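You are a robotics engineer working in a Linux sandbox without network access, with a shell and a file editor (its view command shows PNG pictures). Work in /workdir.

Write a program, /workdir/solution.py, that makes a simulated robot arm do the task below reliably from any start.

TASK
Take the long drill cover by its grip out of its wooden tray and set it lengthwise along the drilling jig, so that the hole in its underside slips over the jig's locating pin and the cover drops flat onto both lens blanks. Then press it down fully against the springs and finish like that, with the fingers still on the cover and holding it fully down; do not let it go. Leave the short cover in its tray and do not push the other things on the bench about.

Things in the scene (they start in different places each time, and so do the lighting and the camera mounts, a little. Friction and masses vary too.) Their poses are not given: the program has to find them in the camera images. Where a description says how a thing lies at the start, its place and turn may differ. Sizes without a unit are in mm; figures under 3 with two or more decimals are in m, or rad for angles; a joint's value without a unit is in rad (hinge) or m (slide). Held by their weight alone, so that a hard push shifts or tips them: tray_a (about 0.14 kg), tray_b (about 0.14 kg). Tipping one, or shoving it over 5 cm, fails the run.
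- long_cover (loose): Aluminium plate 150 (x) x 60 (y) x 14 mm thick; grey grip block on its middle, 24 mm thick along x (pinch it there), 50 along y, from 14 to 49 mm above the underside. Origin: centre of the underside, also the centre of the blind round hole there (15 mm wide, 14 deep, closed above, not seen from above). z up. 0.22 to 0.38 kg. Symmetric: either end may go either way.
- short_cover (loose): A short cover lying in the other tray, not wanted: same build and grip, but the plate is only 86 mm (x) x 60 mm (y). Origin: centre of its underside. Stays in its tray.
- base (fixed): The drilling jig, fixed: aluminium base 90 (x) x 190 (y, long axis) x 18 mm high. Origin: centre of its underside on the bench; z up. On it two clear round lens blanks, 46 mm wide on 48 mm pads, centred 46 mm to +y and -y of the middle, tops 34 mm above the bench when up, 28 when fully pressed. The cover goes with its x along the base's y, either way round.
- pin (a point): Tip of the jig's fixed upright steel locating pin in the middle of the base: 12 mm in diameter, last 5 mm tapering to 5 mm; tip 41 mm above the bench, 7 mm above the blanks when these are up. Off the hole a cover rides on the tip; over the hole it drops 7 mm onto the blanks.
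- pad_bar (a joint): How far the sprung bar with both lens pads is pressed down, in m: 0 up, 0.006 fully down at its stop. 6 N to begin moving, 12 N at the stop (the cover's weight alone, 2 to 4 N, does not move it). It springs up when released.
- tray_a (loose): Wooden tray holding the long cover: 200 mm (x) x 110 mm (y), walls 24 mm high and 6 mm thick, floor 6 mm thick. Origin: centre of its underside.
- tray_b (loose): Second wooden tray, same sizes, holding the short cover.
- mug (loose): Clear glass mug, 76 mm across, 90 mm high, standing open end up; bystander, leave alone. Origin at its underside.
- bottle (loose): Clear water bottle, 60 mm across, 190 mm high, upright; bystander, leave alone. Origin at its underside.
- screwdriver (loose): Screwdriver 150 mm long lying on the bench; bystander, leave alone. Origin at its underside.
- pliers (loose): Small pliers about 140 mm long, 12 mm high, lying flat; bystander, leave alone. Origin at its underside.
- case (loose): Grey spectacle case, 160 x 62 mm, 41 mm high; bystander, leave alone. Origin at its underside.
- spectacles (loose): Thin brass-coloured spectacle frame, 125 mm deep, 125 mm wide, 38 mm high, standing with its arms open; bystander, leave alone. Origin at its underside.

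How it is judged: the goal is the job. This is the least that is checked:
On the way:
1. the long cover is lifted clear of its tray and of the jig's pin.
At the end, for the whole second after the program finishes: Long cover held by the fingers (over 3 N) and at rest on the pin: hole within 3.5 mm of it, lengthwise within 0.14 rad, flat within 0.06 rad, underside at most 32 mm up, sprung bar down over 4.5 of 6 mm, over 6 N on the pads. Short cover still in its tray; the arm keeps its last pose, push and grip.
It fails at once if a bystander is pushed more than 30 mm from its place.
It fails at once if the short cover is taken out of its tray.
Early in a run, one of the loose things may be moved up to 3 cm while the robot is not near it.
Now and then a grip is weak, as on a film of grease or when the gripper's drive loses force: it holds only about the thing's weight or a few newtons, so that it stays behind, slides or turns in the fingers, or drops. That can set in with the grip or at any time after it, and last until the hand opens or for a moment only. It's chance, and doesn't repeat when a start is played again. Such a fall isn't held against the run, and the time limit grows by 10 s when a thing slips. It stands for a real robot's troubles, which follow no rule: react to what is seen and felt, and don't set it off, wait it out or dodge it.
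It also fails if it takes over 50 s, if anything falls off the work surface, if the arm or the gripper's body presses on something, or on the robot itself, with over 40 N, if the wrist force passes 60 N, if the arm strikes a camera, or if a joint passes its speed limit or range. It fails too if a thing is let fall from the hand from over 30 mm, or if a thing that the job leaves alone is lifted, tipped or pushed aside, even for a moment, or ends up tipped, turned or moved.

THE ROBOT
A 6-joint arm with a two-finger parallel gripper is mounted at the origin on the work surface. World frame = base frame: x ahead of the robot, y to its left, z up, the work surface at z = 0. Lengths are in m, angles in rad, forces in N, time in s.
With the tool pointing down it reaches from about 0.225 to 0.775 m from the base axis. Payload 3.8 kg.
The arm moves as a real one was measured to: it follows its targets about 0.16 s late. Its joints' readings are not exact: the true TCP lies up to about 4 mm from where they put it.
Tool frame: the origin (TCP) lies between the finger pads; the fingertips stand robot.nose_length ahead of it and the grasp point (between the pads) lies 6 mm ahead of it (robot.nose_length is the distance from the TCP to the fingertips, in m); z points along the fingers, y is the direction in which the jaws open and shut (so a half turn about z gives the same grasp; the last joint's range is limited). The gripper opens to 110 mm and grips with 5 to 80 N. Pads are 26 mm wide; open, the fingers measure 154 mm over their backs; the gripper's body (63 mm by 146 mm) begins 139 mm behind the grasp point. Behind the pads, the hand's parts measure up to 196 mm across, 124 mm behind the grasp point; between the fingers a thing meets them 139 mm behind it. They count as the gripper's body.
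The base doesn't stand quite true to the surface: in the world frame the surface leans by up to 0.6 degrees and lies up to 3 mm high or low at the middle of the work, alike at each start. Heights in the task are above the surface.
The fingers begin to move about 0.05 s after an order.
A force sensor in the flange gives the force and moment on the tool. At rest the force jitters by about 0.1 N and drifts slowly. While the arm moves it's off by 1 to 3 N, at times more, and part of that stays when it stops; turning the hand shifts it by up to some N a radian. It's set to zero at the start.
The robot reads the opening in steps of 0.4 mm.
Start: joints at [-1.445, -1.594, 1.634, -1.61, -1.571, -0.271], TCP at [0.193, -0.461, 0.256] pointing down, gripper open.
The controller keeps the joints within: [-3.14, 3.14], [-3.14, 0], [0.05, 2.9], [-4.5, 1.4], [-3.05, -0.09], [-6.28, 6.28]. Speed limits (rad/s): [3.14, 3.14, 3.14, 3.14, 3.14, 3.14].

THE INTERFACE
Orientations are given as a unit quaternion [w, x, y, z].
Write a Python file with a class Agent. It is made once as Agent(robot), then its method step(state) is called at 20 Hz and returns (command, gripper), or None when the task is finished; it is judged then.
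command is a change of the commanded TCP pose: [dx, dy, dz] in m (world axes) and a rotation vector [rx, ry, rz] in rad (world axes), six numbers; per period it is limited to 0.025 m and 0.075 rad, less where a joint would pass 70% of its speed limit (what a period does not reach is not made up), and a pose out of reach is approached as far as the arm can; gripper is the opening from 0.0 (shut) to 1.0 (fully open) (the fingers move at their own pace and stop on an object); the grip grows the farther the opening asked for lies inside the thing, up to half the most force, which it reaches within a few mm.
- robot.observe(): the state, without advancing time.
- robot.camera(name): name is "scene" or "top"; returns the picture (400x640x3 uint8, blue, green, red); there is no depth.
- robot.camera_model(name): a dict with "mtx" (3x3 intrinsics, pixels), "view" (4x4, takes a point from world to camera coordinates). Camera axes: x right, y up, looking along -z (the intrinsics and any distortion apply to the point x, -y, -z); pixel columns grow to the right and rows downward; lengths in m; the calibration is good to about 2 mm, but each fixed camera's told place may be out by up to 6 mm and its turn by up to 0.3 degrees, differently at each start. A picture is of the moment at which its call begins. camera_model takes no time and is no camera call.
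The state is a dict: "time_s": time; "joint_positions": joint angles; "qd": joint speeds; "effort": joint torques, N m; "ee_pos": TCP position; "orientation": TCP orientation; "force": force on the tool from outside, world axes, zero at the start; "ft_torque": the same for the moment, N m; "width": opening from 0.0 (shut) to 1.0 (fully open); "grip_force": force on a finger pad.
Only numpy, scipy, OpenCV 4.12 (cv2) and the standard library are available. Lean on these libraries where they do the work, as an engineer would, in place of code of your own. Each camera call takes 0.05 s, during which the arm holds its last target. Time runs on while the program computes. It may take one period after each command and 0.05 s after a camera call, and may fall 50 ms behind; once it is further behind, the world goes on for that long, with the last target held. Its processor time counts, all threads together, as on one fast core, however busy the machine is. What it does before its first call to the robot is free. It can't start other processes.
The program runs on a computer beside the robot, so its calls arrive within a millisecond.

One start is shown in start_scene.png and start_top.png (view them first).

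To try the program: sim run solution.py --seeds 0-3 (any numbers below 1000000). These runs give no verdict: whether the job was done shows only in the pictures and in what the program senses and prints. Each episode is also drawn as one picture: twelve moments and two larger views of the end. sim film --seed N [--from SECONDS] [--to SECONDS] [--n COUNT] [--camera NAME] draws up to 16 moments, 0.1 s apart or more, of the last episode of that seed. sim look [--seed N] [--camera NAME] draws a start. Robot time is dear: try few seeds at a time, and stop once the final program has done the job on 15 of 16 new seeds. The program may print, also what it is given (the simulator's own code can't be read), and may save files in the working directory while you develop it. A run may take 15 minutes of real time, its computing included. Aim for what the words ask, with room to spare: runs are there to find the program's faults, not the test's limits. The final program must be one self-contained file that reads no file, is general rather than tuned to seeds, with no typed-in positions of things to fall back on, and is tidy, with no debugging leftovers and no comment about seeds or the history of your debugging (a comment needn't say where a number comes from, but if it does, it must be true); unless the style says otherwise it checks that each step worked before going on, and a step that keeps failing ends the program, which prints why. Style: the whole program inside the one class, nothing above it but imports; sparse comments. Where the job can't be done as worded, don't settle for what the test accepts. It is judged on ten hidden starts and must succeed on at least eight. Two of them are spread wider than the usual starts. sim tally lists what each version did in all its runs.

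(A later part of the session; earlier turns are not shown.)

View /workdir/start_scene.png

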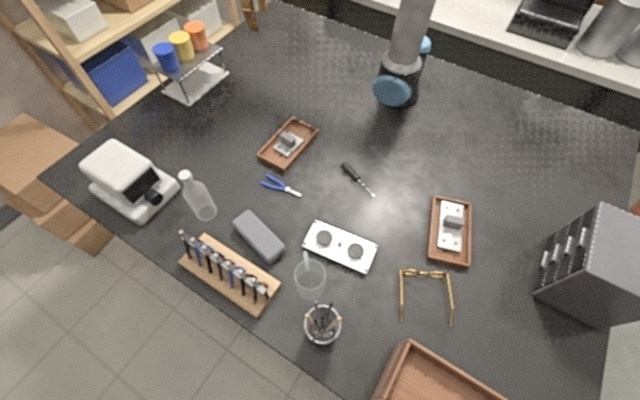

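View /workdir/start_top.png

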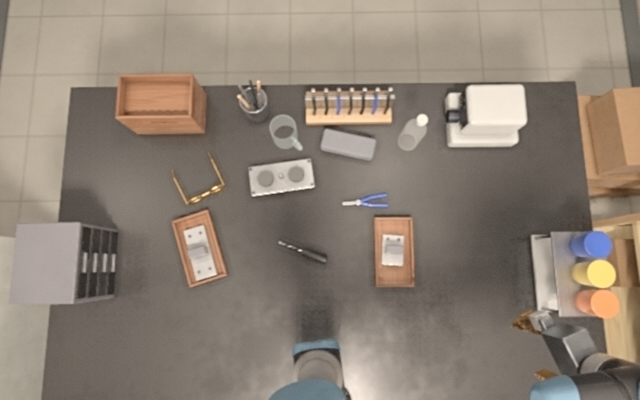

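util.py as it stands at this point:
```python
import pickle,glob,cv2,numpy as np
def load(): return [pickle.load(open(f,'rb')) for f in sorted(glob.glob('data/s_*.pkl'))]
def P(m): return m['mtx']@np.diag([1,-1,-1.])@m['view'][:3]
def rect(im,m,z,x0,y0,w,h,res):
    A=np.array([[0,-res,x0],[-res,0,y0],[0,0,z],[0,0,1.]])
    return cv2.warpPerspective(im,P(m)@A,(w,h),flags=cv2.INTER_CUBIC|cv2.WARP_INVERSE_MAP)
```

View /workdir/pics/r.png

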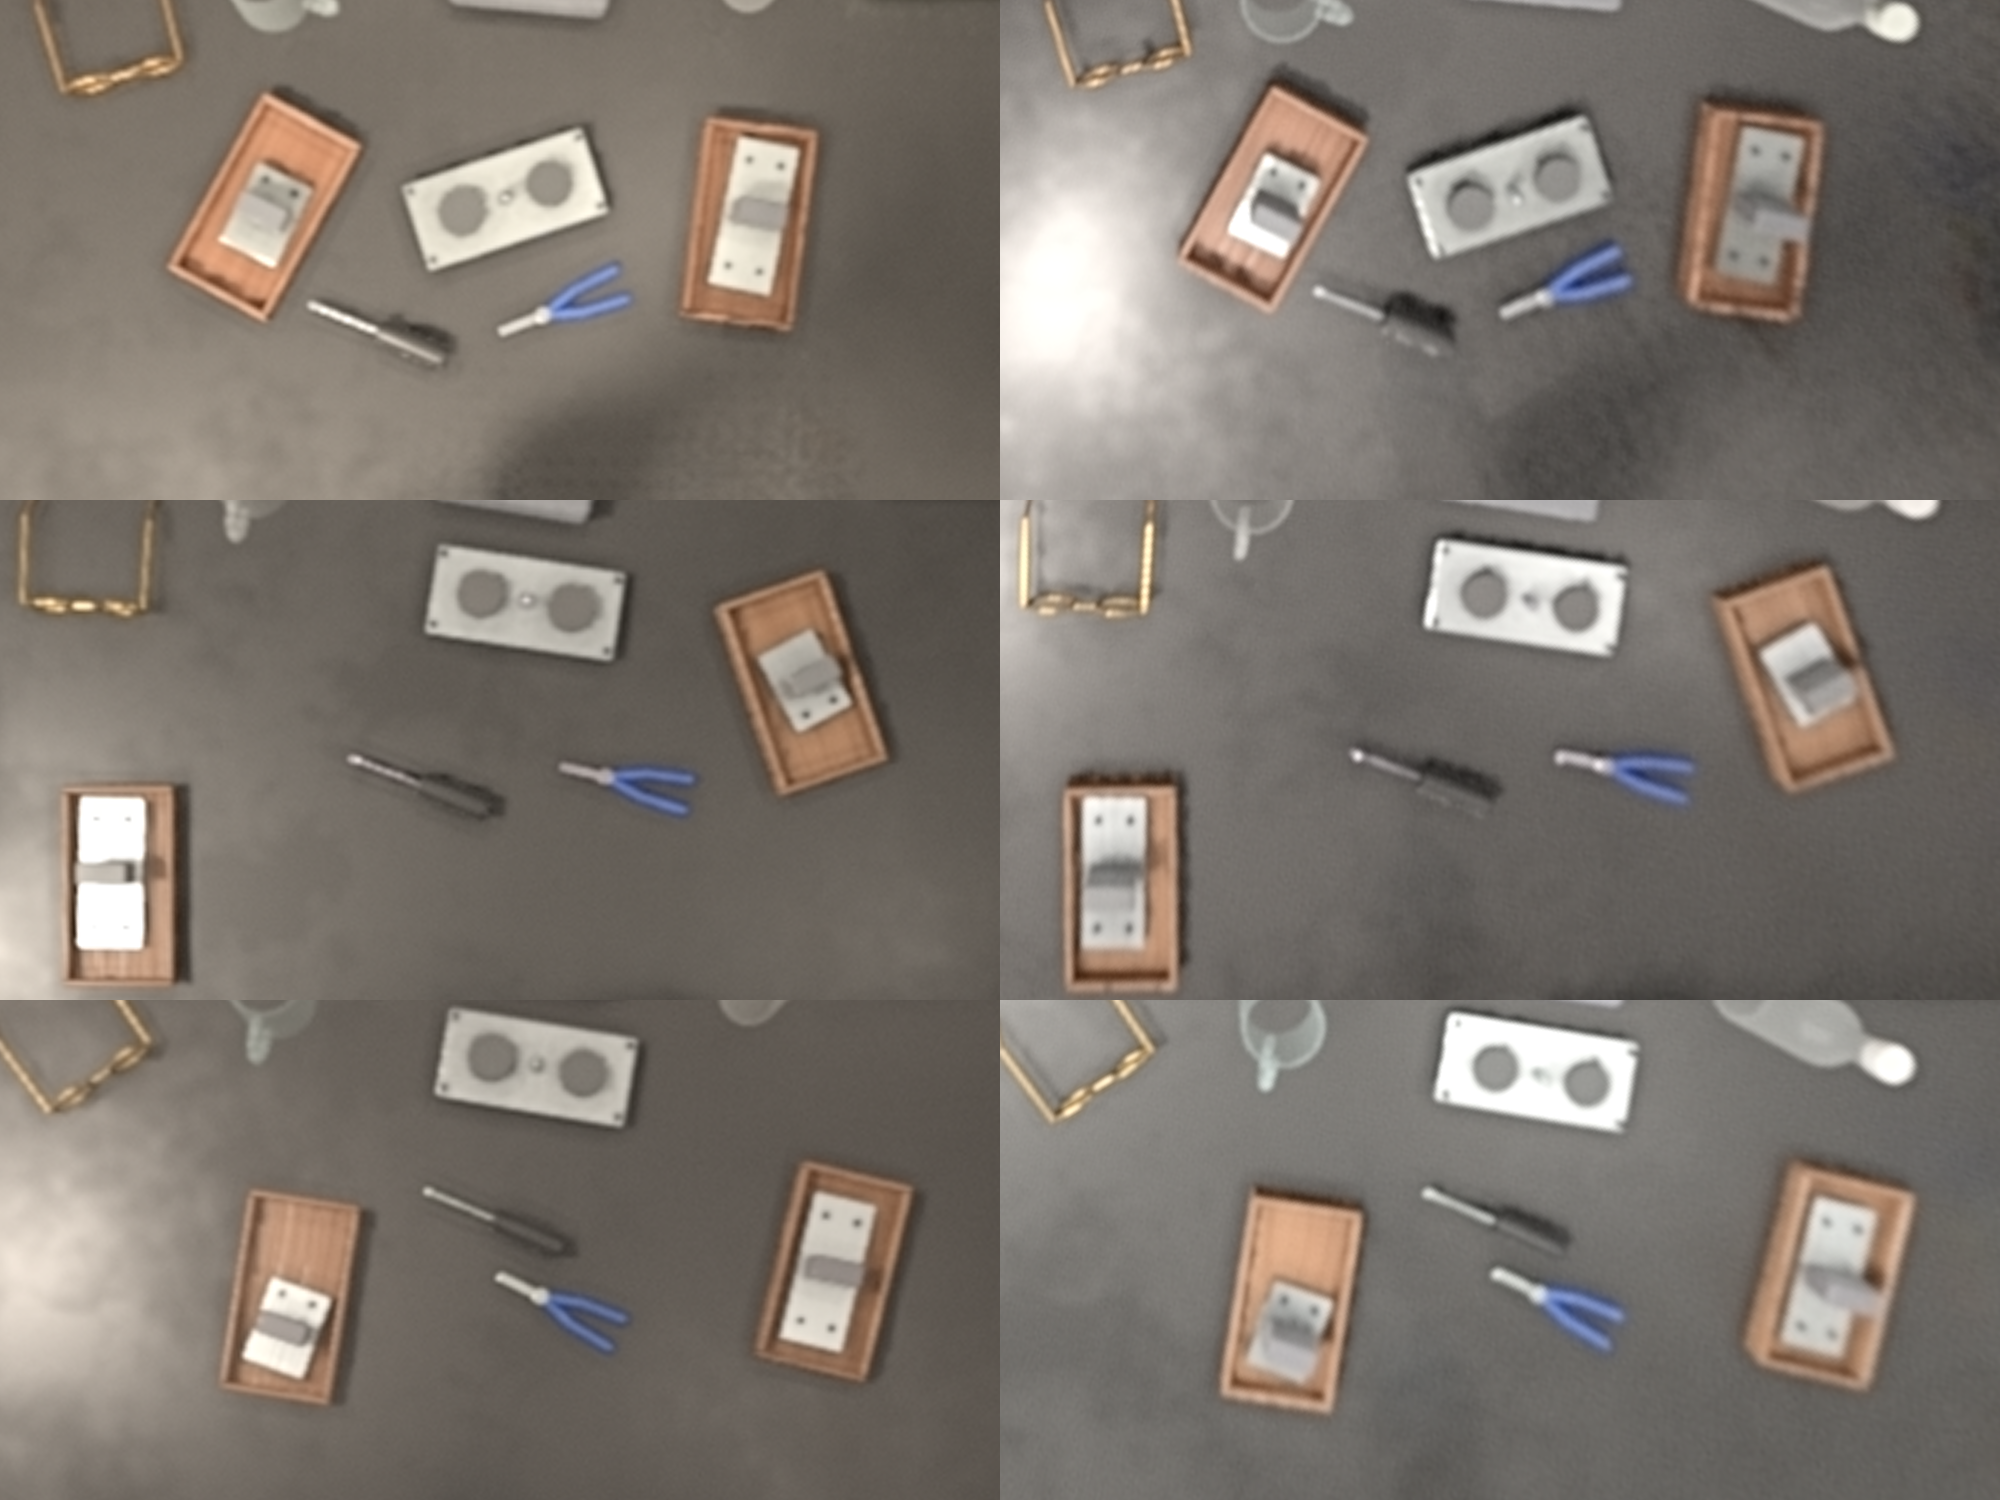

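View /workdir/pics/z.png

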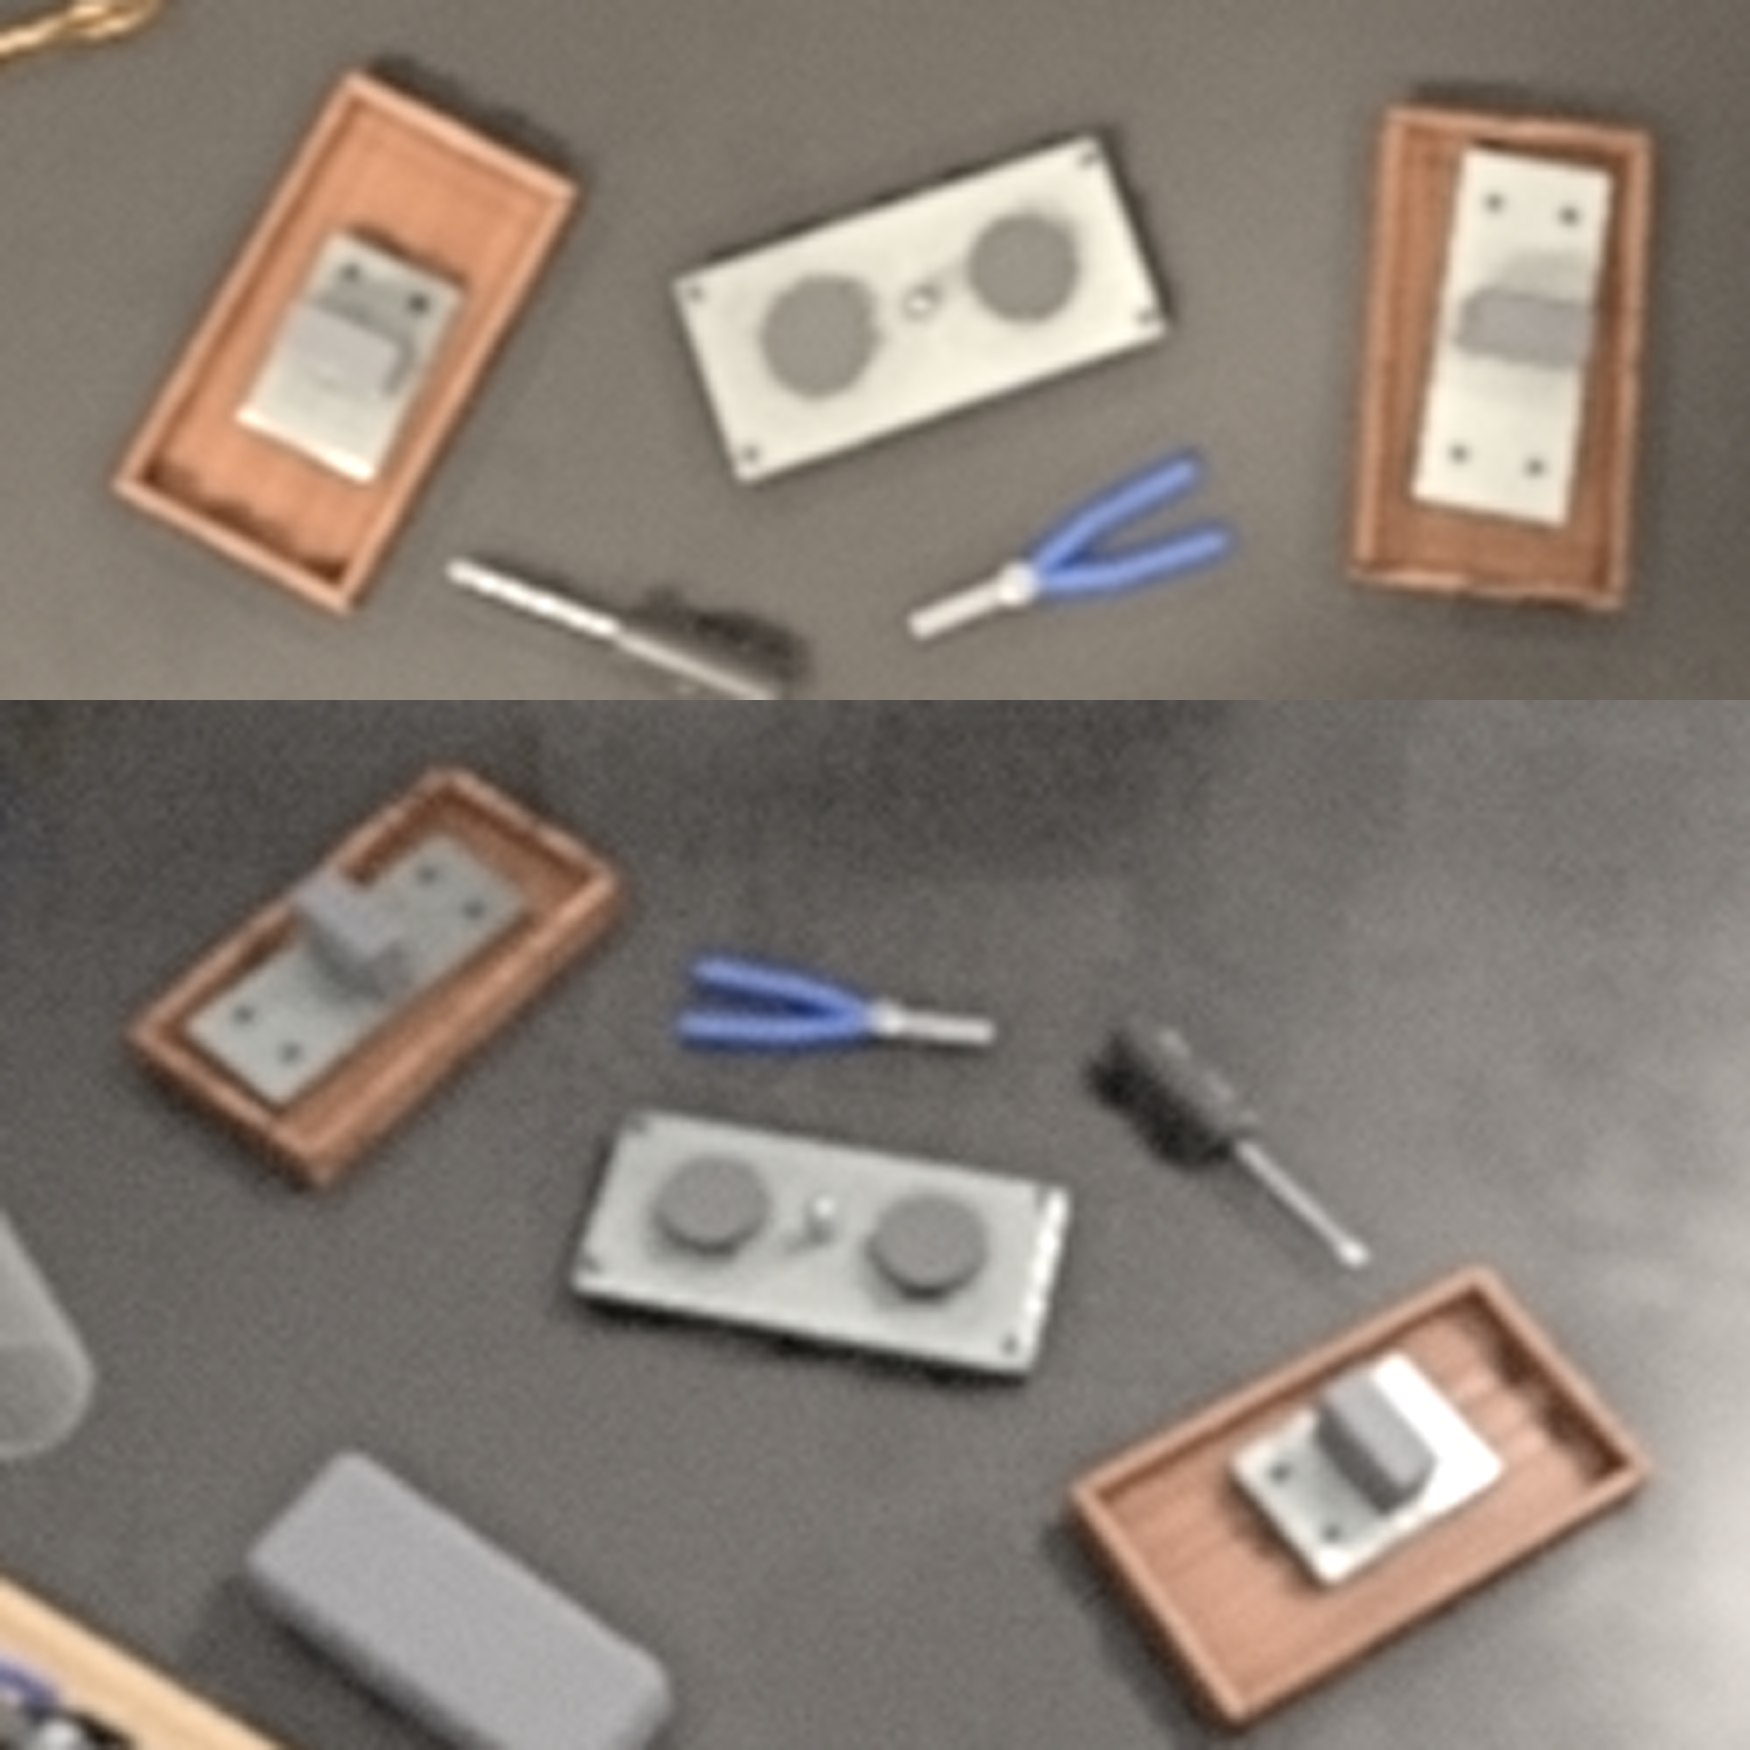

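```bash
cd /workdir; cat > proto.py <<'E'
from util import *
import time
def feats(im,m,z,res=0.0025):
    x0,y0,w,h=0.85,0.6,int(1.2/res),int(0.72/res)
    g=rect(np.log(im[...,0].astype('f4')+20),m,z,x0,y0,w,h,res)
    s=cv2.GaussianBlur(g,(0,0),1.2)
    gy=-cv2.Sobel(s,-1,1,0)/8; gx=-cv2.Sobel(s,-1,0,1)/8
    n=np.hypot(gx,gy)+0.03
    return gx/n,gy/n,x0,y0,res
def search(F,L,W):
    gx,gy,x0,y0,res=F; h,w=gx.shape; p=50; best=np.full((h,w),-9,'f4'); ang=np.zeros((h,w))
    for a in np.arange(0,np.pi,np.pi/60):
        u=np.array([np.cos(a),np.sin(a)]); v=np.array([-u[1],u[0]]); S=[]
        for n,t,d,l in((u,v,L,W),(v,u,W,L)):
            G=np.pad(gx*np.float32(n[0])+gy*np.float32(n[1]),p)
            for sg in(1,-1):
                acc=0
                for k in np.linspace(-.42,.42,6):
                    r,c=np.round(-(sg*n*d/2+t*k*l)/res).astype(int)+p
                    acc=acc-sg*G[r:r+h,c:c+w]
                S.append(acc/6)
        s=(sum(S)/4+np.minimum.reduce(S))/2
        ang[s>best]=a; best=np.maximum(best,s)
    out=[]
    for k in range(2):
        r,c=np.unravel_index(best.argmax(),best.shape); out.append((x0-r*res,y0-c*res,ang[r,c],best[r,c])); cv2.circle(best,(int(c),int(r)),20,-1,-1)
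    return np.array(out)
if __name__=='__main__':
  D=load(); rows={}
  for i,d in enumerate(D):
    for n in('top','scene'):
        im=np.mean(d[n],0); t=time.time(); F=feats(im,d[n+'_m'],.02)
        for nm,L,W,z in(('c',.15,.06,.02),('j',.19,.09,.018)):
            o=search(F,L,W); print(i,n,nm,o.round(3).tolist(),round(time.time()-t,2))
            x,y,a,_=o[0]; r=.0005
            A=np.array([[np.cos(a)*r,np.sin(a)*r,0],[np.sin(a)*r,-np.cos(a)*r,0],[0,0,z],[0,0,1.]]); A[:2,2]=np.array([x,y])-A[:2,:2]@[220,120]
            rows.setdefault((nm,n),[]).append(cv2.warpPerspective(im.astype('u1'),P(d[n+'_m'])@A,(440,240),flags=cv2.INTER_CUBIC|cv2.WARP_INVERSE_MAP))
  cv2.imwrite('pics/c.png',np.hstack([np.vstack(v[:8]) for v in rows.values()]))
E
python3 proto.py
```

View /workdir/pics/c.png

```text
0 top c [[0.502, -0.253, 2.932, 0.845], [0.745, -0.03, 1.466, 0.612]] 0.21
0 top j [[0.52, -0.005, 1.885, 0.851], [0.488, -0.26, 2.985, 0.625]] 0.42
0 scene c [[0.515, -0.26, 2.985, 0.722], [0.54, 0.212, 2.618, 0.594]] 0.16
0 scene j [[0.532, -0.01, 1.885, 0.827], [0.535, 0.227, 2.618, 0.69]] 0.33
1 top c [[0.54, -0.395, 3.037, 0.827], [0.745, -0.01, 1.571, 0.618]] 0.2
1 top j [[0.53, -0.133, 1.257, 0.872], [0.558, -0.402, 3.037, 0.673]] 0.42
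1 scene c [[0.53, -0.398, 3.037, 0.707], [0.408, 0.315, 0.105, 0.583]] 0.19
1 scene j [[0.52, -0.133, 1.257, 0.813], [0.39, 0.308, 0.157, 0.768]] 0.39
2 top c [[0.372, -0.335, 2.618, 0.85], [0.442, 0.26, 2.932, 0.689]] 0.21
2 top j [[0.478, -0.13, 1.309, 0.863], [0.457, 0.248, 2.932, 0.666]] 0.41
2 scene c [[0.372, -0.322, 2.618, 0.693], [0.435, 0.267, 2.932, 0.519]] 0.19
2 scene j [[0.475, -0.123, 1.309, 0.836], [0.47, 0.27, 2.985, 0.552]] 0.38
3 top c [[0.387, -0.278, 2.827, 0.847], [0.765, 0.007, 1.466, 0.646]] 0.2
3 top j [[0.515, -0.008, 1.623, 0.862], [0.515, 0.238, 3.037, 0.733]] 0.39
3 scene c [[0.39, -0.273, 2.827, 0.681], [0.5, 0.257, 2.985, 0.538]] 0.18
3 scene j [[0.52, -0.003, 1.623, 0.82], [0.395, -0.29, 2.827, 0.549]] 0.34
4 top c [[0.347, 0.39, 0.0, 0.805], [0.745, -0.013, 1.414, 0.69]] 0.19
4 top j [[0.617, -0.025, 1.414, 0.865], [0.34, 0.375, 0.0, 0.606]] 0.37
4 scene c [[0.347, 0.387, 0.0, 0.778], [0.567, -0.295, 0.524, 0.603]] 0.18
4 scene j [[0.622, -0.025, 1.414, 0.846], [0.342, 0.372, 0.0, 0.769]] 0.35
5 top c [[0.53, -0.402, 0.209, 0.797], [0.758, 0.002, 1.466, 0.681]] 0.17
5 top j [[0.622, 0.078, 1.257, 0.867], [0.518, -0.42, 0.157, 0.595]] 0.35
5 scene c [[0.538, -0.402, 0.209, 0.658], [0.752, -0.003, 1.466, 0.584]] 0.17
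5 scene j [[0.625, 0.08, 1.257, 0.837], [0.435, 0.262, 0.367, 0.52]] 0.34
6 top c [[0.538, 0.36, 0.157, 0.776], [0.735, -0.038, 1.676, 0.614]] 0.16
6 top j [[0.542, 0.068, 1.518, 0.849], [0.538, 0.348, 0.262, 0.681]] 0.37
6 scene c [[0.542, 0.362, 0.157, 0.758], [0.732, -0.04, 1.571, 0.52]] 0.21
6 scene j [[0.55, 0.07, 1.466, 0.832], [0.46, -0.395, 2.827, 0.559]] 0.4
7 top c [[0.397, 0.402, 0.419, 0.818], [0.768, 0.03, 1.466, 0.617]] 0.2
7 top j [[0.518, -0.14, 1.78, 0.857], [0.402, 0.387, 0.471, 0.505]] 0.39
7 scene c [[0.387, 0.405, 0.419, 0.773], [0.75, 0.027, 1.571, 0.444]] 0.19
7 scene j [[0.512, -0.135, 1.78, 0.821], [0.38, 0.38, 0.419, 0.632]] 0.37
8 top c [[0.492, -0.412, 0.0, 0.828], [0.765, -0.05, 1.414, 0.624]] 0.19
8 top j [[0.545, -0.038, 1.361, 0.865], [0.485, -0.4, 3.037, 0.601]] 0.39
8 scene c [[0.488, -0.41, 0.0, 0.714], [0.405, 0.442, 0.157, 0.522]] 0.17
8 scene j [[0.548, -0.033, 1.361, 0.815], [0.405, 0.43, 0.157, 0.596]] 0.33
9 top c [[0.455, 0.305, 0.0, 0.825], [0.745, 0.007, 1.676, 0.611]] 0.16
9 top j [[0.462, 0.083, 1.78, 0.876], [0.492, -0.363, 0.0, 0.755]] 0.3
9 scene c [[0.46, 0.305, 0.0, 0.827], [0.74, 0.002, 1.676, 0.574]] 0.17
9 scene j [[0.472, 0.085, 1.78, 0.842], [0.478, 0.312, 0.0, 0.632]] 0.33
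10 top c [[0.39, -0.208, 0.471, 0.838], [0.732, -0.008, 1.466, 0.67]] 0.17
10 top j [[0.607, 0.022, 1.309, 0.855], [0.385, -0.228, 0.524, 0.597]] 0.35
10 scene c [[0.395, -0.202, 0.471, 0.73], [0.522, 0.365, 0.209, 0.571]] 0.19
10 scene j [[0.615, 0.027, 1.309, 0.822], [0.385, -0.225, 0.524, 0.577]] 0.39
11 top c [[0.412, 0.367, 2.775, 0.825], [0.732, 0.005, 1.361, 0.623]] 0.22
11 top j [[0.422, 0.083, 1.257, 0.857], [0.422, 0.355, 2.775, 0.654]] 0.44
11 scene c [[0.418, 0.365, 2.775, 0.832], [0.728, -0.003, 1.361, 0.63]] 0.18
11 scene j [[0.435, 0.372, 2.775, 0.696], [0.43, 0.08, 1.257, 0.612]] 0.38
12 top c [[0.45, -0.328, 2.932, 0.828], [0.775, -0.038, 1.414, 0.638]] 0.2
12 top j [[0.652, -0.035, 1.414, 0.855], [0.415, 0.202, 2.985, 0.545]] 0.4
12 scene c [[0.442, -0.33, 2.88, 0.723], [0.752, -0.042, 1.414, 0.441]] 0.19
12 scene j [[0.648, -0.035, 1.414, 0.836], [0.45, -0.348, 2.88, 0.586]] 0.36
13 top c [[0.538, -0.295, 3.037, 0.837], [0.492, 0.222, 0.105, 0.678]] 0.18
13 top j [[0.61, -0.045, 1.361, 0.867], [0.51, 0.238, 0.105, 0.656]] 0.34
13 scene c [[0.542, -0.295, 3.037, 0.732], [0.737, 0.022, 1.414, 0.645]] 0.16
13 scene j [[0.617, -0.045, 1.361, 0.814], [0.528, 0.238, 0.157, 0.682]] 0.32
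14 top c [[0.548, 0.292, 2.723, 0.82], [0.5, -0.365, 0.262, 0.584]] 0.18
14 top j [[0.542, -0.113, 1.833, 0.874], [0.512, -0.358, 0.209, 0.754]] 0.34
14 scene c [[0.55, 0.29, 2.723, 0.765], [0.765, -0.038, 1.676, 0.593]] 0.18
14 scene j [[0.548, -0.11, 1.833, 0.787], [0.54, 0.308, 2.723, 0.688]] 0.36
15 top c [[0.4, 0.312, 0.367, 0.835], [0.428, -0.293, 3.089, 0.629]] 0.17
15 top j [[0.525, 0.042, 1.257, 0.845], [0.408, -0.283, 0.0, 0.748]] 0.38
15 scene c [[0.402, 0.31, 0.367, 0.795], [0.725, -0.02, 1.571, 0.654]] 0.2
15 scene j [[0.53, 0.042, 1.257, 0.818], [0.387, 0.29, 0.367, 0.644]] 0.39
```

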